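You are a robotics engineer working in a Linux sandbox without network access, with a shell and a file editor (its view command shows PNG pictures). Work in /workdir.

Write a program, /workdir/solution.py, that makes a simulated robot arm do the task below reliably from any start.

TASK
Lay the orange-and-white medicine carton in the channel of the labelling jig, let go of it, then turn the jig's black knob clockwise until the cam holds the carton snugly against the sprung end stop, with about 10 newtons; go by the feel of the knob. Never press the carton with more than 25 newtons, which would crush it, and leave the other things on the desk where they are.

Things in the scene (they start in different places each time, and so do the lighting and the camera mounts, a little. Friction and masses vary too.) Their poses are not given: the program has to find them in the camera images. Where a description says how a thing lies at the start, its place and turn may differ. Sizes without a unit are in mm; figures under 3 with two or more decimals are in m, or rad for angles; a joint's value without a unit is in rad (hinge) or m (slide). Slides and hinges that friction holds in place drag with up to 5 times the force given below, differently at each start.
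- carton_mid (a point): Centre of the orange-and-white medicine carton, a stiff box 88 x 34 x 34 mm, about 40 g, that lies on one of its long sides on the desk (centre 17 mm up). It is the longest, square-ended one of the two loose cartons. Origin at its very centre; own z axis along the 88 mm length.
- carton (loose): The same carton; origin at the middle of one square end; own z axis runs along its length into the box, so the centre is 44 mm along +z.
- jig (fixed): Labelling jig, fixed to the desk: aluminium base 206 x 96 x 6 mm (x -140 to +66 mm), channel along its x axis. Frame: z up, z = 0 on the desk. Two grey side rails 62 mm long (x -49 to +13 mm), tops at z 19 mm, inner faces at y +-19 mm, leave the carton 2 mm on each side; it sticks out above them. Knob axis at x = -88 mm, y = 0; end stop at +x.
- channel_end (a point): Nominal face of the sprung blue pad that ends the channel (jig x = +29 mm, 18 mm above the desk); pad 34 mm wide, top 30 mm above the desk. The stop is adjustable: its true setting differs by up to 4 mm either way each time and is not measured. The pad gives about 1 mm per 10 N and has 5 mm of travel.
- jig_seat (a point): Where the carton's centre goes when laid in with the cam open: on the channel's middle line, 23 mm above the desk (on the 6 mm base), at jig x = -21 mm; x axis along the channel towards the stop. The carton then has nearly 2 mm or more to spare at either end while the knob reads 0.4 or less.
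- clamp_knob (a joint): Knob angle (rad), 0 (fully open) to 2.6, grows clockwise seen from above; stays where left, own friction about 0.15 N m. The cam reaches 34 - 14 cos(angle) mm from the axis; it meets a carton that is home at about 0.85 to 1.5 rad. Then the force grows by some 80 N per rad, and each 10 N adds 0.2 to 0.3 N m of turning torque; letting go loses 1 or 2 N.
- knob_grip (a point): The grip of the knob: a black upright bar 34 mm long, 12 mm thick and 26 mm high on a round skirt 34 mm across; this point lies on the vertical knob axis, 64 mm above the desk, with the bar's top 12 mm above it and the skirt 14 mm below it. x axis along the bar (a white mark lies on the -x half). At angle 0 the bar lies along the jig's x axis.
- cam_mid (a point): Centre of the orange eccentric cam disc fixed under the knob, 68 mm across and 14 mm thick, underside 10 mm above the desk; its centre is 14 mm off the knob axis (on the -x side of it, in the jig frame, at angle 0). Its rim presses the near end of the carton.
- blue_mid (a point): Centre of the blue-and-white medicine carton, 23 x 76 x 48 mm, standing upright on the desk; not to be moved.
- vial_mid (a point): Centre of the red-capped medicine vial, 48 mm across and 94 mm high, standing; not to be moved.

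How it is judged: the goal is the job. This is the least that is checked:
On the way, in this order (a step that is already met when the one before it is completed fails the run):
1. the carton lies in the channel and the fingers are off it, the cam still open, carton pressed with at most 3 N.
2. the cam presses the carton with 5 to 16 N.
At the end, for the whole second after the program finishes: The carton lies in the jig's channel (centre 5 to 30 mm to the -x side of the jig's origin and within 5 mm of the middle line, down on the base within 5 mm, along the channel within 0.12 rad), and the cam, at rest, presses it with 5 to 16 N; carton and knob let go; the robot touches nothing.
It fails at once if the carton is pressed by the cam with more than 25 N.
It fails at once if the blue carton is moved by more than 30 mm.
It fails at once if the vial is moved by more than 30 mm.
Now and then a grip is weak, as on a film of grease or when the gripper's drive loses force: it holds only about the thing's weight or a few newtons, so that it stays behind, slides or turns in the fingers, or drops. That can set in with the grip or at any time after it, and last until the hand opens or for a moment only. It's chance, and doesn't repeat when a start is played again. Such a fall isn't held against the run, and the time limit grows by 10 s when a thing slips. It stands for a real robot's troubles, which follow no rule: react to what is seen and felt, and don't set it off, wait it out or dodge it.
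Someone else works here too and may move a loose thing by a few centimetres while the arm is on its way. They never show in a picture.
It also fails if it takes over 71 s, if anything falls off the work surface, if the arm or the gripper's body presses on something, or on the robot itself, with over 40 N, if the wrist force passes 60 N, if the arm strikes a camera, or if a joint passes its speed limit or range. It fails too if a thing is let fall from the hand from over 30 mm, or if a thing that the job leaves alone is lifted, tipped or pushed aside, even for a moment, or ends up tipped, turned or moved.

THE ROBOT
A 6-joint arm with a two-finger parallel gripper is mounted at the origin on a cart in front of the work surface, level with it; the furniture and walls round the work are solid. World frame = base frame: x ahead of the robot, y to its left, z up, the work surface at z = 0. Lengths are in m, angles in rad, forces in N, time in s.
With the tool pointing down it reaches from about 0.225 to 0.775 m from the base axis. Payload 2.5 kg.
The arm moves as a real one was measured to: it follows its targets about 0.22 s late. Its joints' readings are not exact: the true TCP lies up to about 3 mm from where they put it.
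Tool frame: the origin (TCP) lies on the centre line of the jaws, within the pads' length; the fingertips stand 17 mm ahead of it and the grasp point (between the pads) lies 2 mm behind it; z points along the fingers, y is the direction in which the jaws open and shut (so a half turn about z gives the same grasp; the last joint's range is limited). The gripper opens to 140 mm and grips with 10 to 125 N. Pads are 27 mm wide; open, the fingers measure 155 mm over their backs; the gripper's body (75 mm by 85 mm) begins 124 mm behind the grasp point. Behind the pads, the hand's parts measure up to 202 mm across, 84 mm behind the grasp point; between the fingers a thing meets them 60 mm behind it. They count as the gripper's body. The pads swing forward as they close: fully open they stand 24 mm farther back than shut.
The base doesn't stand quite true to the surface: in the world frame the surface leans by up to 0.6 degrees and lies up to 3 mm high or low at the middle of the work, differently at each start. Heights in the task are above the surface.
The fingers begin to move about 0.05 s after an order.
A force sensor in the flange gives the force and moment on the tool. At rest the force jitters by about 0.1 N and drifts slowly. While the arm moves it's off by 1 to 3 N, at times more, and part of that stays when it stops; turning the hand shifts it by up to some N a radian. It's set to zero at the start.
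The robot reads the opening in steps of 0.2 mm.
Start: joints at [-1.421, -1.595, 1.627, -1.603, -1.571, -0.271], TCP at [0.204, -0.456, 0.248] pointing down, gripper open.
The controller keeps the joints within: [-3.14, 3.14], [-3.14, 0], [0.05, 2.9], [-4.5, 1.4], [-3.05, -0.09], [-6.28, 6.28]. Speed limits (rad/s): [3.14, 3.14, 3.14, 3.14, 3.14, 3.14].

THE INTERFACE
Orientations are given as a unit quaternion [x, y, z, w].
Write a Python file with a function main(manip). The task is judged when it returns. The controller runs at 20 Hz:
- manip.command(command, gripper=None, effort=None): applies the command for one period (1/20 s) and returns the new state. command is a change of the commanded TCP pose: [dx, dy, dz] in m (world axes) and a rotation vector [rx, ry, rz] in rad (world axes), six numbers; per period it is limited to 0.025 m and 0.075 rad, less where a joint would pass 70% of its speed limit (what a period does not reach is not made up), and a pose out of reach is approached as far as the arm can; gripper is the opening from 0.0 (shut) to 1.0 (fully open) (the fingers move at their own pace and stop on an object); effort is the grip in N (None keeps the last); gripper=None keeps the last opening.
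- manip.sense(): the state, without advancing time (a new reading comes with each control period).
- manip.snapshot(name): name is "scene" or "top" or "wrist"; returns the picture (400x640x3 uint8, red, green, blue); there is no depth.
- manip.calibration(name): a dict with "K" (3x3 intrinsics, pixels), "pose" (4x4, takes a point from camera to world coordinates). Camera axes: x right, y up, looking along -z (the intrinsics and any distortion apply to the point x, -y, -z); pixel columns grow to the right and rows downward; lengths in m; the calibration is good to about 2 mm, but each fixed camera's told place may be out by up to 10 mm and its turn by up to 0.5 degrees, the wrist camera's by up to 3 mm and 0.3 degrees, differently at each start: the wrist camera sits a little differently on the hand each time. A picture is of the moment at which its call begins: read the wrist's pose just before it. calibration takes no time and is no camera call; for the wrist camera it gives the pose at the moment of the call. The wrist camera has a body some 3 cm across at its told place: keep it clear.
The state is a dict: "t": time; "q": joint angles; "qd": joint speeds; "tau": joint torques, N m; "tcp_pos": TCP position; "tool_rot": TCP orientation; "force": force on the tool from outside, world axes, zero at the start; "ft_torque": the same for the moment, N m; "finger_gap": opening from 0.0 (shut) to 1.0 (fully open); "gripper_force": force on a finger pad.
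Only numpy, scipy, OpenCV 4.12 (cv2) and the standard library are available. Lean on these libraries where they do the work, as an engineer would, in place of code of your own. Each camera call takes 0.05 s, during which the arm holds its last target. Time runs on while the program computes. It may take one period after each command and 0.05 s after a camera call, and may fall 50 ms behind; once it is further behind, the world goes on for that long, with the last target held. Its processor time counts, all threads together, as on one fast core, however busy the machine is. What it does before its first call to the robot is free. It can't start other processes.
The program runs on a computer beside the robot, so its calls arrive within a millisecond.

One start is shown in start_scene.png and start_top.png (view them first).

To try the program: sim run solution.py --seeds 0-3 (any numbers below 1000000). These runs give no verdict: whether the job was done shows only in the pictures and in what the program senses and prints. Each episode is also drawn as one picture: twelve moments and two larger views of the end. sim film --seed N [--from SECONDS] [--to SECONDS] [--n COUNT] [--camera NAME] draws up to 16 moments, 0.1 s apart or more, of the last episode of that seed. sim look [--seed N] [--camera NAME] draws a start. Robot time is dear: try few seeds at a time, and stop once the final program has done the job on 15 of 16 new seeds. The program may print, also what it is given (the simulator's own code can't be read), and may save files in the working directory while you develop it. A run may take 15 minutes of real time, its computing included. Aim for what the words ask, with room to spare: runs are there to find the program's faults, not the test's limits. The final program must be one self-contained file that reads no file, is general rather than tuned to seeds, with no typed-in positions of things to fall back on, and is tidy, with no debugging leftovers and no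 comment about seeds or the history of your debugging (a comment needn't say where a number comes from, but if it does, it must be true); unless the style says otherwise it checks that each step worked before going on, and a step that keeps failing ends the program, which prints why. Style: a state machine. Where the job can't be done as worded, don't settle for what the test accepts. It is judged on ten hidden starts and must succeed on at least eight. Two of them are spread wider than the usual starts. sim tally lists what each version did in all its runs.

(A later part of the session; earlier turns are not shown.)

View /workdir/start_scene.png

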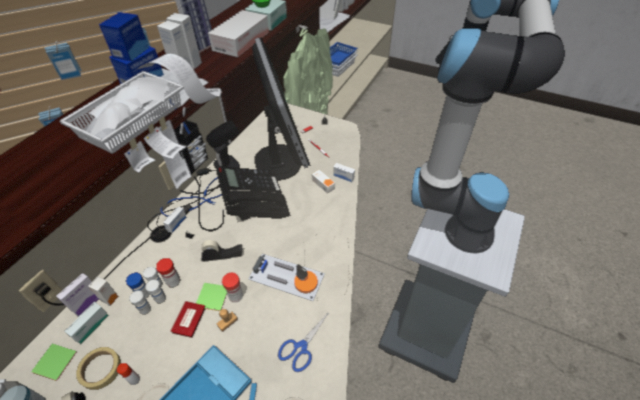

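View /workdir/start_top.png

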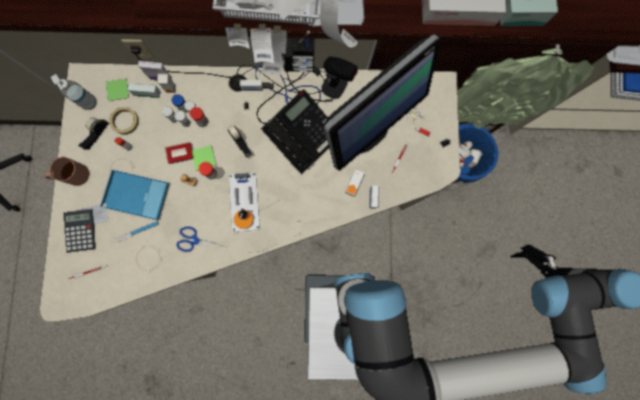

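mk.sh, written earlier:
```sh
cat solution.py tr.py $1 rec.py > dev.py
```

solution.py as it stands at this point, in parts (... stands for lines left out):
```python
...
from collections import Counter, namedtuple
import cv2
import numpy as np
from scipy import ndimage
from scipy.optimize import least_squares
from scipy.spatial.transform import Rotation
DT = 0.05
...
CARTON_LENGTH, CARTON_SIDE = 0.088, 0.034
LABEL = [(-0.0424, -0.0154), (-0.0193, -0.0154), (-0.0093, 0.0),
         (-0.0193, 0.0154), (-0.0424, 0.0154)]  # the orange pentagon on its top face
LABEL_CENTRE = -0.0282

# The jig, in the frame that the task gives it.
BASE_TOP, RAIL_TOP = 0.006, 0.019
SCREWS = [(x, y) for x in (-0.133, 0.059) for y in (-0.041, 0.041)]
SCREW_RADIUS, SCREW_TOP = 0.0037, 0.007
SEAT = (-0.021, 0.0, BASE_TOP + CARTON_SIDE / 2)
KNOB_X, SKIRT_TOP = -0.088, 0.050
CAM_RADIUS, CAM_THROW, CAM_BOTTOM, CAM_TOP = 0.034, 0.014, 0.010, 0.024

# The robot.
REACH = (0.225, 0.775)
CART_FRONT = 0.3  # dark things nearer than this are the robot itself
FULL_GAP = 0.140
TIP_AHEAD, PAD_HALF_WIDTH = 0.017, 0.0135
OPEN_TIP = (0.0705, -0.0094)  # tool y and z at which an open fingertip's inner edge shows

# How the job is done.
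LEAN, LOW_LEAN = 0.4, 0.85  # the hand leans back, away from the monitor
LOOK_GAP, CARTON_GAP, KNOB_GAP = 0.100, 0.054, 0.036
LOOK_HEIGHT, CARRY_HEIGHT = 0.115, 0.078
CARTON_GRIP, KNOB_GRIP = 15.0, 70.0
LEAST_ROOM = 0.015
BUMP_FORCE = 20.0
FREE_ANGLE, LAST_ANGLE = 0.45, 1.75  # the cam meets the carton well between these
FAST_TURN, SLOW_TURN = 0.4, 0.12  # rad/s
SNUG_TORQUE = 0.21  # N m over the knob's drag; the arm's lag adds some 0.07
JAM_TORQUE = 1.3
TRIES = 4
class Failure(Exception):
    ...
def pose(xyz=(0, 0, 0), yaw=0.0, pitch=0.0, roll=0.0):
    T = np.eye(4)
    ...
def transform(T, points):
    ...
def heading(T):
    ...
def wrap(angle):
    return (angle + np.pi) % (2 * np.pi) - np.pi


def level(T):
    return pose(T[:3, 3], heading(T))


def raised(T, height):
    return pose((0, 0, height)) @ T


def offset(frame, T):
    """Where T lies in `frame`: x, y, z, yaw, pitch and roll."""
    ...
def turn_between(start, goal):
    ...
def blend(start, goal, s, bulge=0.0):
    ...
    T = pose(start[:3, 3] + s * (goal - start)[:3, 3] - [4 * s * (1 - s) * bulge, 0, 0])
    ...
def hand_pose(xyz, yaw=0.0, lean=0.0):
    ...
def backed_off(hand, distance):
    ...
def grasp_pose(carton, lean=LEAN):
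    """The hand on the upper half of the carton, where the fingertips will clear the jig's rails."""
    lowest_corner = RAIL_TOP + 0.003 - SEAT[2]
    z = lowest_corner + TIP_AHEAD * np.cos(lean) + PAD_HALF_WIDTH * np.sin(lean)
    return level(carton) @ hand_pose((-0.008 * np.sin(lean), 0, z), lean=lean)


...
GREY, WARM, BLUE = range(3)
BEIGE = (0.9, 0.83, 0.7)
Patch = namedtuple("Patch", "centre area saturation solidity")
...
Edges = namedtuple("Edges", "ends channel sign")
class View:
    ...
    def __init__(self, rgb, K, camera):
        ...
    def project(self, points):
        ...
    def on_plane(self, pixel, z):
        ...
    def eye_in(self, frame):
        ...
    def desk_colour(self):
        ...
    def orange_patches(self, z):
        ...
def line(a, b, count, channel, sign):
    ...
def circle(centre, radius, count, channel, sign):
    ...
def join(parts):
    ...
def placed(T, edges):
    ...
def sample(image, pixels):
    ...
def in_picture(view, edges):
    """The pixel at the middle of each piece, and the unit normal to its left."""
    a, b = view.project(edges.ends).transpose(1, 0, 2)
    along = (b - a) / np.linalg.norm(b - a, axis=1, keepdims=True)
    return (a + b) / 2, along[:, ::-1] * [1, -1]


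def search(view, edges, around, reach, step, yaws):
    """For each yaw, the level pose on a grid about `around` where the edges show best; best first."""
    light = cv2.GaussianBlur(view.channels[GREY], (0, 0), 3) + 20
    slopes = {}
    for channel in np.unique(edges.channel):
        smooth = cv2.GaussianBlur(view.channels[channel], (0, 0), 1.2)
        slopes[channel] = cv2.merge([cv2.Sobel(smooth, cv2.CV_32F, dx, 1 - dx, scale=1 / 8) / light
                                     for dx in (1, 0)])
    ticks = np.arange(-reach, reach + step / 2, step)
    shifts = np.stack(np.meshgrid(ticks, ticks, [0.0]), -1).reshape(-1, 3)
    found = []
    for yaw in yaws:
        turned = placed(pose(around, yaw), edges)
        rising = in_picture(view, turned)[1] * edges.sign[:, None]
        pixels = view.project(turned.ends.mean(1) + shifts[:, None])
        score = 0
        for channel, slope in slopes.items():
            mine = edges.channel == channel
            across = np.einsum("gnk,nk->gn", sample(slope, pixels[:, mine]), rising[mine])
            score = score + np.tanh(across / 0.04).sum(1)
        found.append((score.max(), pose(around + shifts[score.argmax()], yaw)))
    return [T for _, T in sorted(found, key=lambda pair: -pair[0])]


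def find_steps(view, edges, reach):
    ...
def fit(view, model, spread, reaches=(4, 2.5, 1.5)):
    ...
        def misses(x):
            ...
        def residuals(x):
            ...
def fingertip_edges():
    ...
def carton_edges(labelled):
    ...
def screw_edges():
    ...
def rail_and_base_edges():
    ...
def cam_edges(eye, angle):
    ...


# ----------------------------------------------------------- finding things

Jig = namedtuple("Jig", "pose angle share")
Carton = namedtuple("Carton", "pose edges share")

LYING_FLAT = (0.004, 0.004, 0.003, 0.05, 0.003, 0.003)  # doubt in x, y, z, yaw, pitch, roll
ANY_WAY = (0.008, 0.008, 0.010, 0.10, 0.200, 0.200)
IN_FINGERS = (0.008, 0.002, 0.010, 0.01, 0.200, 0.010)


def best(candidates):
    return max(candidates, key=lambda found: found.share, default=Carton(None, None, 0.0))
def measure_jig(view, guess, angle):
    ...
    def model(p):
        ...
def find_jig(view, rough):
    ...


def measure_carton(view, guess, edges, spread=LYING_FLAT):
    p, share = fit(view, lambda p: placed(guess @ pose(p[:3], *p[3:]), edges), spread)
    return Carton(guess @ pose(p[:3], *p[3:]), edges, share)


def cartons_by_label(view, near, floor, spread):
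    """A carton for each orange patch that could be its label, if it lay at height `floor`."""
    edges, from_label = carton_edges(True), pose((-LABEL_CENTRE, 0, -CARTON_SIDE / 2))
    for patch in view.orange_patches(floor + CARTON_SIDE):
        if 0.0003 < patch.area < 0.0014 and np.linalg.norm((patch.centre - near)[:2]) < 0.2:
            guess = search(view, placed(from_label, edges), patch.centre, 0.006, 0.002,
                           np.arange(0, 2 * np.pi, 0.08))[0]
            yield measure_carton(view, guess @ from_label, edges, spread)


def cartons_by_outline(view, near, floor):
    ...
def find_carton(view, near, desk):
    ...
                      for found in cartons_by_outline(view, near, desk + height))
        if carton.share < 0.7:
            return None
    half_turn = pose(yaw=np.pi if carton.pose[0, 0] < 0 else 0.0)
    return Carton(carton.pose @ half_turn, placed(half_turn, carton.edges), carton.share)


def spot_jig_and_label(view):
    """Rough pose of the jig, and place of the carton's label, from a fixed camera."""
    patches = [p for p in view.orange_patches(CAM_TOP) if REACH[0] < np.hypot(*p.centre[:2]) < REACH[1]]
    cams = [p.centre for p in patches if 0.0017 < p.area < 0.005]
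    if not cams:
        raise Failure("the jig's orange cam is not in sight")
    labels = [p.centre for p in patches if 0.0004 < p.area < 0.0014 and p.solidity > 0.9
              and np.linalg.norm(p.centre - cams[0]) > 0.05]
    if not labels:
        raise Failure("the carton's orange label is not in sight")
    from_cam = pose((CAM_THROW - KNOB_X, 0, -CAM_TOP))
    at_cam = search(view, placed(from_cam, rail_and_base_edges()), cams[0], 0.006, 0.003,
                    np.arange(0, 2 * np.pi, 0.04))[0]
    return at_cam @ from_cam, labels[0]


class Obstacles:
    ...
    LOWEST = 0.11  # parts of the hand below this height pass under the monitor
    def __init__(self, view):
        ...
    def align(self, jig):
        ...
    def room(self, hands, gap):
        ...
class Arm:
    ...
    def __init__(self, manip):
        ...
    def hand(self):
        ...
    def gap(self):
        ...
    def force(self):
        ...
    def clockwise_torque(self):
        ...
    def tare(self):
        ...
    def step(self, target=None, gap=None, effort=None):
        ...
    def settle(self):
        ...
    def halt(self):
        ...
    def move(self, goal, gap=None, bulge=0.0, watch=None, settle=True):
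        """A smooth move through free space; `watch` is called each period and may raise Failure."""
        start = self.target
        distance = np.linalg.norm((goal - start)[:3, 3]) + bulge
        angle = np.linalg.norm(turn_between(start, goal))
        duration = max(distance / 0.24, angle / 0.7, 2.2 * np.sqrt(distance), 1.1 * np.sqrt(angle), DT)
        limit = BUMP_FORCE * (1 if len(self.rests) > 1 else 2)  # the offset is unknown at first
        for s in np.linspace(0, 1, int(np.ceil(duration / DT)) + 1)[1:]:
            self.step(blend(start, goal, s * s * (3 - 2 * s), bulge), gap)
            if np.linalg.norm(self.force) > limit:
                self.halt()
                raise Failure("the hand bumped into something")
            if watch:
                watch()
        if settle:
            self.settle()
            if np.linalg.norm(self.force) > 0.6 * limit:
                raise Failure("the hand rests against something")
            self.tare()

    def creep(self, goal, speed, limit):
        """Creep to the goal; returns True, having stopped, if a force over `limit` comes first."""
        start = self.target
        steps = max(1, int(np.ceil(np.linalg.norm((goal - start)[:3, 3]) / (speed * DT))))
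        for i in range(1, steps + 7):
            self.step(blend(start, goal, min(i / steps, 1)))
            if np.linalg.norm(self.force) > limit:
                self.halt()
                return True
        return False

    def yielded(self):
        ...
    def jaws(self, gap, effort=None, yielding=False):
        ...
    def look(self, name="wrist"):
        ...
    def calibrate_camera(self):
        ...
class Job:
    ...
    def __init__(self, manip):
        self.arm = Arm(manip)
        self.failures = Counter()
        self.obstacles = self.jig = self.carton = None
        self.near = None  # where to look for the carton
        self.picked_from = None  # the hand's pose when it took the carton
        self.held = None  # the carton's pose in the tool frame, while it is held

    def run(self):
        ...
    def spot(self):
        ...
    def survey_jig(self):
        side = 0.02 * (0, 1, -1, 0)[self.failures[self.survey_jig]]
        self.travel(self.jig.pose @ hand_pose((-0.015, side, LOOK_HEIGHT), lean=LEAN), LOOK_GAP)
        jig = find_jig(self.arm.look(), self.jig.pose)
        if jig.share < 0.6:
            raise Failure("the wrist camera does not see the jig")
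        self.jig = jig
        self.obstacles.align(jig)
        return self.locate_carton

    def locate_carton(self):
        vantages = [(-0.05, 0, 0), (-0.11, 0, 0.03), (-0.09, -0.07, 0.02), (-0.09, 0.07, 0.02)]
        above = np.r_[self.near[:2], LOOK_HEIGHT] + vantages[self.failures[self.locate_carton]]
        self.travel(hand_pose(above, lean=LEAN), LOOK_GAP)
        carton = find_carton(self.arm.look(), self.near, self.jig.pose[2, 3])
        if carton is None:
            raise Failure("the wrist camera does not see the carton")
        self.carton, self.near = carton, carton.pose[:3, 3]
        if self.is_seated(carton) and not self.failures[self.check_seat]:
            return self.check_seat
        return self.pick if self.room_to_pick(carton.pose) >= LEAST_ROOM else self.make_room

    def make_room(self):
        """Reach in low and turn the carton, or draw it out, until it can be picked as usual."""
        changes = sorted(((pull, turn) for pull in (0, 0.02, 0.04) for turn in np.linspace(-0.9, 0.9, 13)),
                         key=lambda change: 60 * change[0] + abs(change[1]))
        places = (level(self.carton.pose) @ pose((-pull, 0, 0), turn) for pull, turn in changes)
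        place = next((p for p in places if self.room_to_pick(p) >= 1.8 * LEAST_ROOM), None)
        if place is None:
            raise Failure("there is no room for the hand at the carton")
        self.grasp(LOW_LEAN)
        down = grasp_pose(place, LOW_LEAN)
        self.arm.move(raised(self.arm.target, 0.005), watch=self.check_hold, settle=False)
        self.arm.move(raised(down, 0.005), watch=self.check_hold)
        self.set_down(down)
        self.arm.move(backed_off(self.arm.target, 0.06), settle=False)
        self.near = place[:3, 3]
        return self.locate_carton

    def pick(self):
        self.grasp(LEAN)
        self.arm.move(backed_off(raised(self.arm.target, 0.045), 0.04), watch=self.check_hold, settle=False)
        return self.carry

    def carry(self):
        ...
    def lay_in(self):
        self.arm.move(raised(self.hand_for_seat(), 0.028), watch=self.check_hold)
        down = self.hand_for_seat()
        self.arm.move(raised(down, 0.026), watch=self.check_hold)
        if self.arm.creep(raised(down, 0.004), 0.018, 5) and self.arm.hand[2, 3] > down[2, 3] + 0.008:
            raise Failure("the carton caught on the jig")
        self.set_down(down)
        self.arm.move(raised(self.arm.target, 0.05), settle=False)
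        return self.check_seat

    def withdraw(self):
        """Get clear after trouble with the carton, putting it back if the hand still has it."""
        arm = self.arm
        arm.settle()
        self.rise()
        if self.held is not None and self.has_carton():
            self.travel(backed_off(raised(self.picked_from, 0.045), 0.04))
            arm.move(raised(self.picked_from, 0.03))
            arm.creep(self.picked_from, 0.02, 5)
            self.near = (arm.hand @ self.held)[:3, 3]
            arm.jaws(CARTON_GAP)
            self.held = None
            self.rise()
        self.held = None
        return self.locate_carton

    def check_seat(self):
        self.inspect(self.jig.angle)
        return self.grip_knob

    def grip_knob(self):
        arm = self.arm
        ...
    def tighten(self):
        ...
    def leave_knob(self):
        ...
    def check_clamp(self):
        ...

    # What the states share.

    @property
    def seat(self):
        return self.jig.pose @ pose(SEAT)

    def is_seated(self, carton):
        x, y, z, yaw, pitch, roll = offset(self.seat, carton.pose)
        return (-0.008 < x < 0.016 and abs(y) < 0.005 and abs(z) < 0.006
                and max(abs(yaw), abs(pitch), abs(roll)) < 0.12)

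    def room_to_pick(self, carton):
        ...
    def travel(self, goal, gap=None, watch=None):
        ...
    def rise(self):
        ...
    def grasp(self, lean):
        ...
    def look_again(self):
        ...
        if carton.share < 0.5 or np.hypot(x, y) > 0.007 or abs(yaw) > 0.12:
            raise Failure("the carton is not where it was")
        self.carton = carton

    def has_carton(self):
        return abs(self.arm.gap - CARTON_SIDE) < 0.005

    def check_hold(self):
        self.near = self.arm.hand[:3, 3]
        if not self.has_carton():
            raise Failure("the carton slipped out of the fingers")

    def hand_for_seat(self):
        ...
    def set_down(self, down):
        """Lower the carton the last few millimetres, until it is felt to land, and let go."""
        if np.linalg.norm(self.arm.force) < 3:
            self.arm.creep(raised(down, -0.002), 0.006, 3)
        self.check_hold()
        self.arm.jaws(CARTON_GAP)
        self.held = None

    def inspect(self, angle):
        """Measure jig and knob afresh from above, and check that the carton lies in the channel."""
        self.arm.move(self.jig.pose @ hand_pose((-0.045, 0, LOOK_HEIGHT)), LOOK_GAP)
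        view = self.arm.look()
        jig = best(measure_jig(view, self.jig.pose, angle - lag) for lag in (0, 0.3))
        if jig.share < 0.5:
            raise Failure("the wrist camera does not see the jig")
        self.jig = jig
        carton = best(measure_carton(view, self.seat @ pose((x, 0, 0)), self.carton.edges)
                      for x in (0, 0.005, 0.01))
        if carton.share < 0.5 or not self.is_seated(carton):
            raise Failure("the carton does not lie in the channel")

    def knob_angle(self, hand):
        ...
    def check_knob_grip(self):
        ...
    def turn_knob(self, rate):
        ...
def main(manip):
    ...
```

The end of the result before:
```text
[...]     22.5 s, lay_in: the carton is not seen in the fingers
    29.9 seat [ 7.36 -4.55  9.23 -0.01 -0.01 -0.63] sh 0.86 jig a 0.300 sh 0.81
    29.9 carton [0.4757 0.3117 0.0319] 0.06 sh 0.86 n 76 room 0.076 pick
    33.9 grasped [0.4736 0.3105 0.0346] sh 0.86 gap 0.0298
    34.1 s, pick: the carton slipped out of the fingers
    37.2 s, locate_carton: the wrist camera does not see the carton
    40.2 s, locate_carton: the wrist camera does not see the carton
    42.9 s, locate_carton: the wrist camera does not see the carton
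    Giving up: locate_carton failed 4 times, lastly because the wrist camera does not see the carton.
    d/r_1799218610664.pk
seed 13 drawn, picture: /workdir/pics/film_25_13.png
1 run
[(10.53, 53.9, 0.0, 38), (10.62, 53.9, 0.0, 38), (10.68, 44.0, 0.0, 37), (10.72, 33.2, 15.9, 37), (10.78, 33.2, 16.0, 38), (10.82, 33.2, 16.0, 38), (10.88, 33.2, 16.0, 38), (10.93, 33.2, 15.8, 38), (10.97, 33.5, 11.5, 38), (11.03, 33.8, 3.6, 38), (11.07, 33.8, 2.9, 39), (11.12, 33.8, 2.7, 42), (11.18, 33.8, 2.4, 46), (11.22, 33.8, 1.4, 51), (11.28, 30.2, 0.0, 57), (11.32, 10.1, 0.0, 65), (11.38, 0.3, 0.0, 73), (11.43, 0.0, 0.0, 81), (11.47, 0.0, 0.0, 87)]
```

```bash
cd /workdir; python3 -c "
import cv2,numpy as np,pickle
I=[]
for f,ts in (('d/r_1799218492612.pk',(14,19,20,23.8,38)),('d/r_1799218522727.pk',(12,15,18,20,20)),('d/r_1799218610664.pk',(12.3,15,20.3,22,34.5))):
  L,P=pickle.load(open(f,'rb'));I.append([cv2.resize([p for p in P if p[3]['t']>t][0][1][40:360,160:460,::-1],None,fx=1.28,fy=1.28,interpolation=2) for t in ts])
cv2.imwrite('m2.png',np.vstack([np.hstack(i) for i in I]))"
```

View /workdir/m2.png

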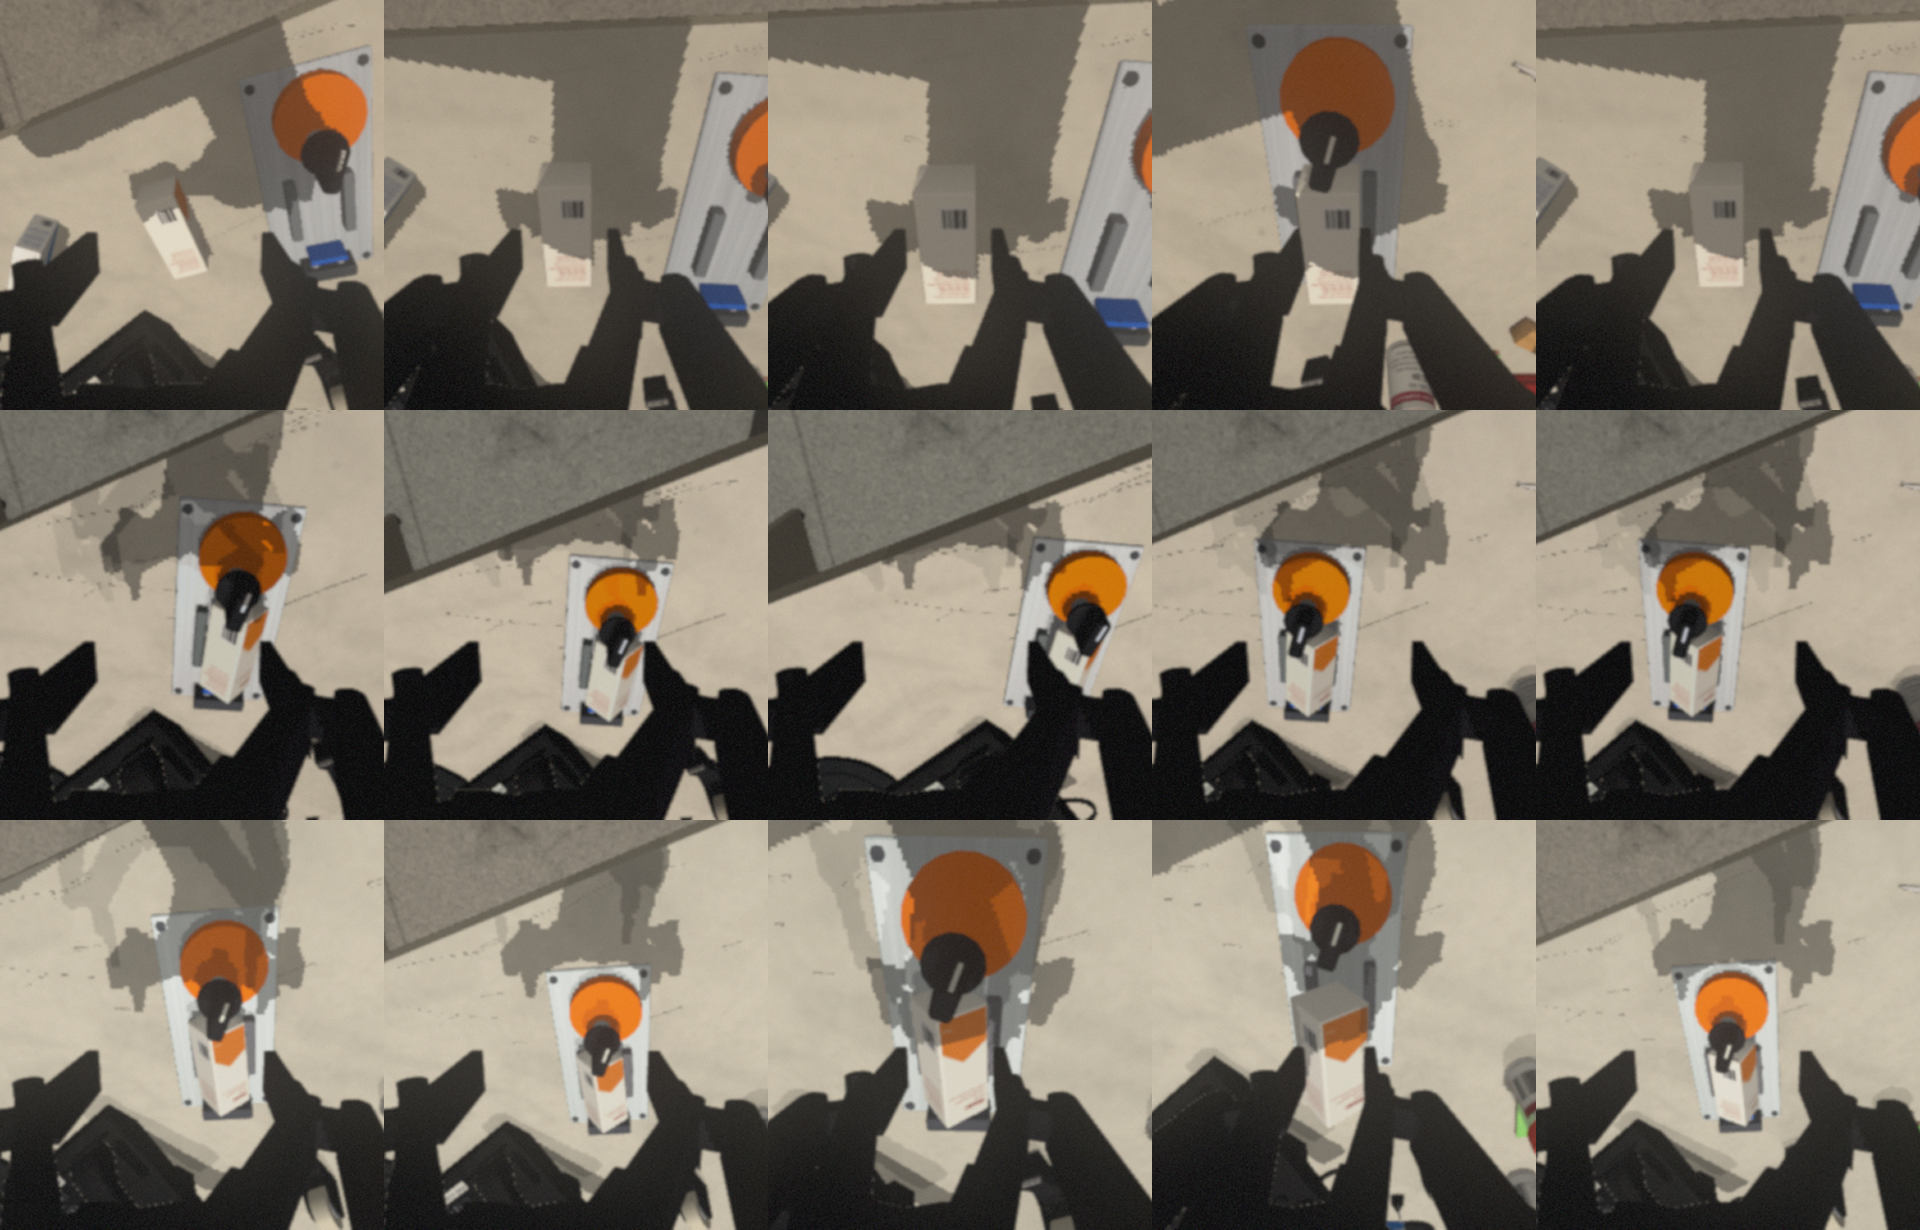

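```bash
cd /workdir; python3 - <<'E'
s=open('solution.py').read()
def rep(a,b):
    global s
    assert s.count(a)==1,(s.count(a),a)
    s=s.replace(a,b)
def between(a,b,new):
    global s
    i=s.index(a);j=s.index(b,i)
    s=s[:i]+new+s[j:]
rep("LOOK_GAP, CARTON_GAP, KNOB_GAP = 0.100, 0.054, 0.036","LOOK_GAP, ASKEW_GAP, CARTON_GAP, KNOB_GAP = 0.100, 0.070, 0.048, 0.036")
rep('''def raised(T''','''def is_level(T):
    return T[2, 2] > np.cos(0.12)


def raised(T''')
rep('''    z = lowest_corner + TIP''','''    if not is_level(carton):
        lowest_corner -= 0.006  # standing on an edge, it is widest lower down
    z = lowest_corner + TIP''')
between("LYING_FLAT = (","def best",'''# How much doubt there is in a carton's x, y, z, yaw, pitch and roll.
LYING_FLAT = (0.004, 0.004, 0.003, 0.05, 0.003, 0.003)
AT_KNOWN_HEIGHT = (0.004, 0.004, 0.0002, 0.05, 0.003, 0.003)  # a plain face shows depth poorly
ANY_WAY = (0.008, 0.008, 0.010, 0.10, 0.200, 0.200)
IN_FINGERS = (0.008, 0.002, 0.010, 0.01, 0.200, 0.010)


''')
between("def cartons_by_label","def spot_jig",'''def cartons_by_label(view, near, z, spread, roll=0.0):
    """A carton, with its centre at about height z, for each orange patch that could be its label."""
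    edges = carton_edges(True)
    from_label = pose(roll=roll) @ pose((-LABEL_CENTRE, 0, -CARTON_SIDE / 2))
    for patch in view.orange_patches(z - from_label[2, 3]):
        if 0.0002 < patch.area < 0.0014 and np.linalg.norm((patch.centre - near)[:2]) < 0.2:
            guess = search(view, placed(from_label, edges), patch.centre, 0.006, 0.002,
                           np.arange(0, 2 * np.pi, 0.08))[0]
            yield measure_carton(view, guess @ from_label, edges, spread)


def cartons_by_outline(view, near, z):
    edges = carton_edges(False)
    for guess in search(view, edges, np.r_[near[:2], z], 0.09, 0.003, np.arange(0, np.pi, 0.08))[:8]:
        yield measure_carton(view, guess, edges, AT_KNOWN_HEIGHT)


def find_carton(view, near, floors):
    """The carton near a point, with its x axis away from the robot; None if it is not seen.

    It lies at one of the heights `floors`; after a fall, maybe askew or with a plain face up.
    """
    heights = np.add(floors, CARTON_SIDE / 2)
    carton = best(found for z in heights for found in cartons_by_label(view, near, z, LYING_FLAT))
    if carton.share < 0.75:
        askew = best(found for roll in (0, -0.5, 0.5, -1, 1)
                     for found in cartons_by_label(view, near, heights.mean() + 0.008, ANY_WAY, roll))
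        carton = askew if askew.share > max(carton.share + 0.15, 0.65) else carton
    if carton.share < 0.6:
        carton = best(found for z in heights for found in cartons_by_outline(view, near, z))
        if carton.share < 0.68:
            return None
    half_turn = pose(yaw=np.pi if carton.pose[0, 0] < 0 else 0.0)
    return Carton(carton.pose @ half_turn, placed(half_turn, carton.edges), carton.share)


''')
rep('''    def creep(self, goal, speed, limit):
        """Creep to the goal; returns True, having stopped, if a force over `limit` comes first."""''','''    def creep(self, goal, speed, limit, while_true=lambda: True):
        """Creep to the goal; returns True if it stopped short, as at a force over `limit`."""''')
rep('''            if np.linalg.norm(self.force) > limit:
                self.halt()
                return True''','''            if np.linalg.norm(self.force) > limit or not while_true():
                self.halt()
                return True''')
rep('''        self.picked_from = None  # the hand's pose when it took the carton
''','''        self.desk_place = None  # where the carton was last taken from the desk
        self.rooms_made = 0
''')
rep("if jig.share < 0.6:","if jig.share < 0.55:")
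between("    def locate_carton","        changes = sorted",'''    def locate_carton(self):
        over_jig = self.is_over_jig(self.near)
        vantages = [hand_pose(np.r_[self.near[:2], LOOK_HEIGHT] + shift, lean=LEAN) for shift in
                    ((-0.05, 0, 0), (-0.11, 0, 0.03), (-0.09, -0.07, 0.02), (-0.09, 0.07, 0.02))]
        if over_jig:
            vantages.insert(0, self.above_jig)
        self.travel(vantages[self.failures[self.locate_carton]], LOOK_GAP)
        floors = np.array([0, BASE_TOP, RAIL_TOP] if over_jig else [0]) + self.desk_height(self.near)
        carton = find_carton(self.arm.look(), self.near, floors)
        if carton is None:
            raise Failure("the wrist camera does not see the carton")
        self.failures[self.locate_carton] = 0
        self.carton, self.near = carton, carton.pose[:3, 3]
        cam_open = self.jig.angle < FREE_ANGLE
        if self.is_seated(carton) and not (cam_open and self.failures[self.check_seat]):
            return self.check_seat
        if self.is_over_jig(self.near) or self.room_to_pick(carton.pose) >= LEAST_ROOM:
            return self.pick
        return self.make_room

    def make_room(self):
        """Reach in low and turn the carton, or draw it out, until it can be picked as usual."""
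        self.rooms_made += 1
''')
rep("        if place is None:\n","        if place is None or self.rooms_made > TRIES:\n")
rep('''watch=self.check_hold, settle=False)
        return self.carry''','''watch=self.check_hold, settle=False)
        if not is_level(self.carton.pose) or abs(self.arm.gap - CARTON_SIDE) > 0.003:
            raise Failure("the carton is held askew")
        return self.carry''')
rep('''        if self.arm.creep(raised(down, 0.004), 0.018, 5) and self.arm.hand[2, 3] > down[2, 3] + 0.008:
''','''        stopped = self.arm.creep(raised(down, 0.004), 0.018, 5, self.has_carton)
        self.check_hold()
        if stopped and self.arm.hand[2, 3] > down[2, 3] + 0.008:
''')
between("    def withdraw","    def check_seat",'''    def withdraw(self):
        """Get clear after trouble with the carton; if the hand still has it, lay it on the desk."""
        arm = self.arm
        arm.settle()
        if self.held is not None and self.has_carton() and self.desk_place is not None:
            down = grasp_pose(self.desk_place)
            self.rise(self.check_hold)
            self.travel(raised(down, CARRY_HEIGHT), watch=self.check_hold)
            arm.move(raised(down, 0.028), watch=self.check_hold)
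            arm.creep(down, 0.02, 5, self.has_carton)
            arm.jaws(ASKEW_GAP)
        self.held = None
        self.rise()
        return self.locate_carton

''')
rep('''    def is_seated(self''','''    @property
    def above_jig(self):
        return self.jig.pose @ hand_pose((-0.045, 0, LOOK_HEIGHT))

    def is_over_jig(self, point):
        x, y, _ = transform(np.linalg.inv(self.jig.pose), point)
        return -0.15 < x < 0.08 and abs(y) < 0.07

    def desk_height(self, point):
        """The desk leans a little: weigh the heights measured so far by their nearness."""
        known = [self.jig.pose[:3, 3]]
        if self.desk_place is not None:
            known.append(self.desk_place[:3, 3] - (0, 0, CARTON_SIDE / 2))
        known = np.array(known)
        return np.average(known[:, 2], weights=1 / (np.linalg.norm((known - point)[:, :2], axis=1) + 0.01))

    def is_seated(self''')
rep("self.arm.move(self.jig.pose @ hand_pose((-0.045, 0, LOOK_HEIGHT)), LOOK_GAP)","self.arm.move(self.above_jig, LOOK_GAP)")
between("    def rise(","    def check_hold",'''    def rise(self, watch=None):
        """Back out along the fingers, or straight up where the knob is behind them."""
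        hand = self.arm.target
        climb = max(0.0, LOOK_HEIGHT - hand[2, 3])
        if self.is_over_jig(hand[:3, 3]):
            self.arm.move(raised(hand, climb), watch=watch)
        else:
            self.arm.move(backed_off(hand, min(climb / -hand[2, 2], 0.09)), watch=watch)

    def grasp(self, lean):
        """Close in on the carton, looking again on the way in case it was moved, and grip it."""
        arm = self.arm
        gap = CARTON_GAP if is_level(self.carton.pose) else ASKEW_GAP
        self.travel(backed_off(grasp_pose(self.carton.pose, lean), 0.06), gap)
        self.look_again()
        arm.move(backed_off(grasp_pose(self.carton.pose, lean), 0.027 / np.cos(lean)))
        self.look_again()
        if arm.creep(grasp_pose(self.carton.pose, lean), 0.035, 6):
            raise Failure("the fingers met something beside the carton")
        self.look_again()
        arm.jaws(0, CARTON_GRIP)
        if not self.has_carton():
            arm.jaws(gap)
            raise Failure("the fingers did not close on the carton")
        self.held = np.linalg.inv(grasp_pose(pose(), lean))
        if is_level(self.carton.pose) and not self.is_over_jig(self.carton.pose[:3, 3]):
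            self.desk_place = self.carton.pose

    def look_again(self):
        view, (before, edges, _) = self.arm.look(), self.carton
        spread = LYING_FLAT if WARM in edges.channel else AT_KNOWN_HEIGHT
        carton = measure_carton(view, before, edges, spread if is_level(before) else ANY_WAY)
        x, y, _, yaw, _, _ = offset(before, carton.pose)
        moved = carton.share < 0.45 or np.hypot(x, y) > 0.007 or abs(yaw) > 0.12
        if not moved and carton.share < 0.75:  # moved lengthwise, it would still match in part
            elsewhere = best(cartons_by_label(view, self.near, before[2, 3], LYING_FLAT))
            moved = elsewhere.share > carton.share + 0.15
        if moved:
            raise Failure("the carton is not where it was")
        self.carton = carton

    def has_carton(self):
        return 0.8 * CARTON_SIDE < self.arm.gap < 1.45 * CARTON_SIDE

''')
rep("self.arm.creep(raised(down, -0.002), 0.006, 3)","self.arm.creep(raised(down, -0.003), 0.006, 3, self.has_carton)")
open('solution.py','w').write(s)
E
for c in "0.16 1 14" "0.07 0 7" "0.03 0 13"; do set -- $c; (cat x3.py; echo "DIST=$1;KNOB=$2") > x3b.py; sh mk.sh x3b.py; sim run dev.py --seeds $3; done
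```

```text
seed 14: stopped at 71.00 s: out of time (71.0 s, 2.02 s of it while the program computed)
  peaks (forces smoothed over 0.04 s; joint_speed as a share of its limit): {'wrist_N': 16.09, 'joint_speed': 0.66}
  printed:
    4.3 jig [ 0.4275  0.3723 -0.0001] 0.26 a 0.28 sh 0.89 cam [ 2.4 -1.9 -1.7]
    6.9 carton [ 0.5556 -0.048   0.0192] 0.37 sh 0.93 n 76 room 0.058 pick
    10.9 grasped [ 0.5543 -0.0485  0.0207] sh 0.80 gap 0.0332
    INJECT drop 13.0
    13.3 s, carry: the carton slipped out of the fingers
    15.8 seat [-4.54  1.73 -5.29  0.01  0.   -0.  ] sh 0.70 jig a 0.276 sh 0.89
    15.8 carton [0.4024 0.3674 0.0176] 0.27 sh 0.70 n 44 room 0.161 check_seat
    18.0 seat [ 7.5   1.81  2.56  0.    0.   -0.  ] sh 0.59 jig a 0.279 sh 0.95
    32.8 s, tighten: the cam never met the carton
    37.4 seat [ 7.22  1.94  2.91 -0.    0.    0.  ] sh 0.64 jig a 1.714 sh 0.97
    46.8 s, tighten: the cam never met the carton
    51.3 seat [ 7.76  1.69  1.64 -0.01  0.    0.  ] sh 0.59 jig a 1.728 sh 0.96
    60.6 s, tighten: the cam never met the carton
    65.2 seat [ 8.55  1.81  0.47  0.    0.   -0.  ] sh 0.66 jig a 1.726 sh 0.97
    d/r_1799218751146.pk
seed 14 drawn, picture: /workdir/pics/film_26_14.png
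1 run
seed 7: ran (58.75 s, 0.6 s of it while the program computed)
  peaks (forces smoothed over 0.04 s; joint_speed as a share of its limit): {'wrist_N': 10.89, 'joint_speed': 0.69}
  printed:
    4.0 jig [0.4709 0.271  0.0027] -0.09 a 0.22 sh 0.81 cam [ 1.7 -0.7 -1.2]
    6.1 carton [ 0.5096 -0.0117  0.0166] -0.25 sh 1.00 n 76 room 0.026 pick
    10.0 grasped [ 0.5082 -0.012   0.0176] sh 0.86 gap 0.0332
    INJECT drop 11.825
    12.6 s, lay_in: the carton is not seen in the fingers
    14.7 seat [-0.72 -1.2   5.53 -0.03 -0.01 -0.48] sh 0.88 jig a 0.220 sh 0.81
    14.7 carton [0.4492 0.2716 0.0312] -0.12 sh 0.88 n 76 room 0.098 pick
    19.0 grasped [0.4488 0.2713 0.0332] sh 0.82 gap 0.0417
    19.7 s, pick: the carton is held askew
    28.5 carton [ 0.515  -0.0183  0.0167] -0.25 sh 0.99 n 76 room 0.025 pick
    32.4 grasped [ 0.5139 -0.0186  0.0176] sh 0.88 gap 0.0332
    34.9 held [-0.   -0.44  0.    0.    0.    0.  ]
    36.1 held [ 0.   -0.54  0.    0.    0.    0.  ]
    39.9 landed -0.2
    41.8 seat [-1.22  0.62  1.54  0.01 -0.    0.  ] sh 0.91 jig a 0.205 sh 0.90
    54.7 tight 1.370
    57.3 seat [ 7.4  -2.24  2.65 -0.01 -0.    0.  ] sh 0.79 jig a 1.319 sh 0.96
    Done: the carton is clamped in the jig.
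    d/r_1799218794687.pk
seed 7 drawn, picture: /workdir/pics/film_27_7.png
1 run
seed 13: ran (59.38 s, 0.58 s of it while the program computed)
  peaks (forces smoothed over 0.04 s; joint_speed as a share of its limit): {'wrist_N': 9.77, 'joint_speed': 0.64}; upsets: ['carton was moved 32 mm at 2.0 s']
  printed:
    4.2 jig [ 0.489   0.3173 -0.0004] 0.08 a 0.30 sh 0.81 cam [ 1.5 -3.1 -0.9]
    6.0 carton [0.4724 0.0989 0.0166] 0.12 sh 1.00 n 76 room 0.066 pick
    9.8 grasped [0.472  0.0988 0.0173] sh 0.89 gap 0.0332
    INJECT drop 11.5417
    12.2 s, lay_in: the carton is not seen in the fingers
    14.3 seat [ 3.91 -1.64 15.49 -0.   -0.07 -0.52] sh 0.80 jig a 0.300 sh 0.81
    14.3 carton [0.4721 0.3144 0.0381] 0.07 sh 0.80 n 76 room 0.081 pick
    18.6 grasped [0.4718 0.3143 0.0317] sh 0.88 gap 0.0414
    19.3 s, pick: the carton is held askew
    27.9 carton [0.4775 0.0855 0.0164] 0.11 sh 1.00 n 76 room 0.063 pick
    31.7 grasped [0.4773 0.0852 0.0168] sh 0.93 gap 0.0332
    34.0 held [ 0.   -0.19  0.   -0.    0.    0.  ]
    35.2 held [ 0.   -0.16  0.   -0.    0.    0.  ]
    38.8 landed 0.6
    40.7 seat [-2.16  0.39  3.6   0.01  0.   -0.  ] sh 0.79 jig a 0.314 sh 0.88
    55.1 tight 1.571
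    58.0 seat [10.92 -1.61  2.39  0.02  0.    0.  ] sh 0.78 jig a 1.536 sh 0.96
    Done: the carton is clamped in the jig.
    d/r_1799218844094.pk
seed 13 drawn, picture: /workdir/pics/film_28_13.png
1 run
```

```bash
cd /workdir; python3 - <<'E'
s=open('solution.py').read()
def rep(a,b):
    global s
    assert s.count(a)==1,(s.count(a),a)
    s=s.replace(a,b)
rep('''def search(view, edges, around, reach, step, yaws):
    """For each yaw, the level pose on a grid about `around` where the edges show best; best first."""''','''def search(view, edges, around, reach, step, yaws, allowed=None):
    """For each yaw, the level pose on a grid about `around` where the edges show best; best first.

    `allowed`, if given, says which of an array of places are worth trying.
    """''')
rep('''    found = []
    for yaw in yaws:''','''    if allowed:
        shifts = shifts[allowed(around + shifts)]
    found = []
    for yaw in yaws:''')
rep('''def cartons_by_outline(view, near, z):
    edges = carton_edges(False)
    for guess in search(view, edges, np.r_[near[:2], z], 0.09, 0.003, np.arange(0, np.pi, 0.08))[:8]:
''','''def channel_is_empty(view, jig):
    """Whether the foot of the blue pad shows, seen from the knob's side; a carton would hide it."""
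    foot = [[(PAD_X + x, y, 0.011) for y in (-0.008, 0, 0.008)] for x in (-0.004, 0, 0.004)]
    red, _, blue = sample(view.rgb, view.project(transform(jig, foot))).mean(1).T
    return np.any(blue > 1.35 * red)


def cartons_by_outline(view, near, z, jig):
    """Likely cartons with a plain face up, leaving out the empty channel, which looks like one."""
    def off_channel(places):
        x, y, _ = transform(np.linalg.inv(jig @ pose(SEAT)), places).T
        return (np.abs(x) > 0.04) | (np.abs(y) > 0.012)

    edges = carton_edges(False)
    for guess in search(view, edges, np.r_[near[:2], z], 0.09, 0.003, np.arange(0, np.pi, 0.08),
                        off_channel if channel_is_empty(view, jig) else None)[:8]:
''')
rep("def find_carton(view, near, floors):","def find_carton(view, near, floors, jig):")
rep("cartons_by_outline(view, near, z))","cartons_by_outline(view, near, z, jig))")
rep("self.near, floors)","self.near, floors, self.jig.pose)")
rep("KNOB_X, SKIRT_TOP = -0.088, 0.050","PAD_X, KNOB_X, SKIRT_TOP = 0.029, -0.088, 0.050")
rep('''        if carton.share < 0.5 or not self.is_seated(carton):
''','''        plain = WARM not in carton.edges.channel
        if carton.share < 0.5 or not self.is_seated(carton) or (plain and channel_is_empty(view, jig.pose)):
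''')
open('solution.py','w').write(s)
E
cat > t11.py <<'E'
from solution import *
import pickle,glob
np.set_printoptions(precision=3,suppress=True,linewidth=200)
def tool(s):
    T=np.eye(4);T[:3,:3]=Rotation.from_quat(s['tool_rot']).as_matrix();T[:3,3]=s['tcp_pos'];return T
def V(p,sh): 
    v=View(p[1],p[2]['K'],p[2]['pose']);v.camera[:3,3]+=tool(p[3])[:3,:3]@sh;return v
L,P=pickle.load(open('d/r_1799218751146.pk','rb'));sh=np.array([2.4,-1.9,-1.7])/1e3
p=[p for p in P if p[3]['t']>13.5][0];v=V(p,sh);J=pose((.4275,.3723,0),.26)
near=[l for l in L if l['t']>13.25][0]['tcp_pos'];print(near,channel_is_empty(v,J))
for z in (.017,.023,.036): print([(c.pose[:3,3],round(heading(c.pose),2),round(c.share,2)) for c in cartons_by_outline(v,near,z,J)][:5])
cv2.imwrite('m2.png',cv2.resize(p[1][:,:,::-1],None,fx=2,fy=2))
for f in sorted(glob.glob('d/r_*'))[4:]:
    L,P=pickle.load(open(f,'rb'));out=[]
    W=[p for p in P if p[0]=='wrist'];v=V(W[0],np.zeros(3));T=tool(W[0][3]);sh=-fit(v,lambda q:placed(T@pose(q),fingertip_edges()),[.004]*3,(7,3,1.5))[0]
    v=V(W[1],sh);T=tool(W[1][3]);J=find_jig(v,pose((*T[:2,3],0),heading(T)+np.pi)@pose((.015,0,0))).pose
    for p in [W[1]]+[p for p in W[2:] if tool(p[3])[2,2]<-.999][:1]:
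        v=V(p,sh);foot=[[(PAD_X+x,y,.011) for y in(-.008,0,.008)] for x in(-.004,0,.004)]
        r,_,b=sample(v.rgb,v.project(transform(J,foot))).mean(1).T;out.append((b/r).round(2))
    print(out)
E
python3 t11.py
```

View /workdir/m2.png

```text
[0.416 0.303 0.121] True
[(array([0.503, 0.313, 0.017]), np.float64(2.06), np.float64(0.34)), (array([0.498, 0.373, 0.017]), np.float64(0.68), np.float64(0.23)), (array([0.446, 0.237, 0.017]), np.float64(2.54), np.float64(0.34)), (array([0.503, 0.313, 0.017]), np.float64(2.06), np.float64(0.36)), (array([0.445, 0.237, 0.017]), np.float64(2.5), np.float64(0.32))]
[(array([0.495, 0.371, 0.023]), np.float64(0.91), np.float64(0.18)), (array([0.499, 0.315, 0.023]), np.float64(2.07), np.float64(0.39)), (array([0.443, 0.237, 0.023]), np.float64(2.48), np.float64(0.25)), (array([0.494, 0.372, 0.023]), np.float64(1.21), np.float64(0.27)), (array([0.494, 0.372, 0.023]), np.float64(0.98), np.float64(0.18))]
[(array([0.49 , 0.32 , 0.036]), np.float64(2.08), np.float64(0.32)), (array([0.489, 0.321, 0.036]), np.float64(2.07), np.float64(0.32)), (array([0.489, 0.319, 0.036]), np.float64(1.91), np.float64(0.27)), (array([0.489, 0.32 , 0.036]), np.float64(2.08), np.float64(0.3)), (array([0.485, 0.368, 0.036]), np.float64(0.98), np.float64(0.14))]
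[array([1.57, 4.04, 5.34], dtype=float32), array([0.85, 1.  , 1.02], dtype=float32)]
[array([0.96, 1.16, 3.68], dtype=float32), array([0.79, 0.89, 0.94], dtype=float32)]
[array([0.98, 1.04, 3.38], dtype=float32), array([0.8 , 0.97, 0.99], dtype=float32)]
[array([1.18, 4.51, 4.  ], dtype=float32), array([0.87, 1.06, 1.09], dtype=float32)]
[array([1.19, 4.2 , 3.91], dtype=float32), array([0.87, 1.02, 1.05], dtype=float32)]
[array([1.05, 1.16, 1.73], dtype=float32), array([0.87, 1.  , 1.07], dtype=float32)]
[array([0.97, 1.2 , 4.62], dtype=float32), array([0.84, 1.05, 1.06], dtype=float32)]
[array([1.07, 1.32, 4.73], dtype=float32), array([0.84, 1.09, 1.11], dtype=float32)]
[array([0.92, 1.48, 4.01], dtype=float32), array([0.75, 0.87, 0.87], dtype=float32)]
[array([0.92, 1.  , 1.25], dtype=float32), array([0.89, 1.06, 1.06], dtype=float32)]
[array([0.94, 1.  , 2.84], dtype=float32), array([0.77, 0.9 , 0.92], dtype=float32)]
[array([1.07, 2.5 , 4.39], dtype=float32), array([0.85, 1.03, 1.04], dtype=float32)]
[array([0.99, 1.  , 1.34], dtype=float32), array([0.82, 0.91, 0.91], dtype=float32)]
[array([0.96, 1.17, 1.89], dtype=float32), array([0.78, 0.84, 0.86], dtype=float32)]
[array([0.96, 1.17, 1.89], dtype=float32), array([0.82, 0.82, 0.85], dtype=float32)]
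[array([0.97, 1.2 , 4.62], dtype=float32)]
[array([0.94, 1.  , 2.84], dtype=float32), array([0.84, 0.85, 0.91], dtype=float32)]
[array([0.99, 1.  , 1.34], dtype=float32)]
[array([0.96, 1.17, 1.89], dtype=float32), array([0.97, 1.09, 1.72], dtype=float32)]
[array([0.97, 1.2 , 4.62], dtype=float32), array([0.89, 0.94, 0.97], dtype=float32)]
[array([0.99, 1.  , 1.34], dtype=float32), array([0.89, 0.88, 0.87], dtype=float32)]
```

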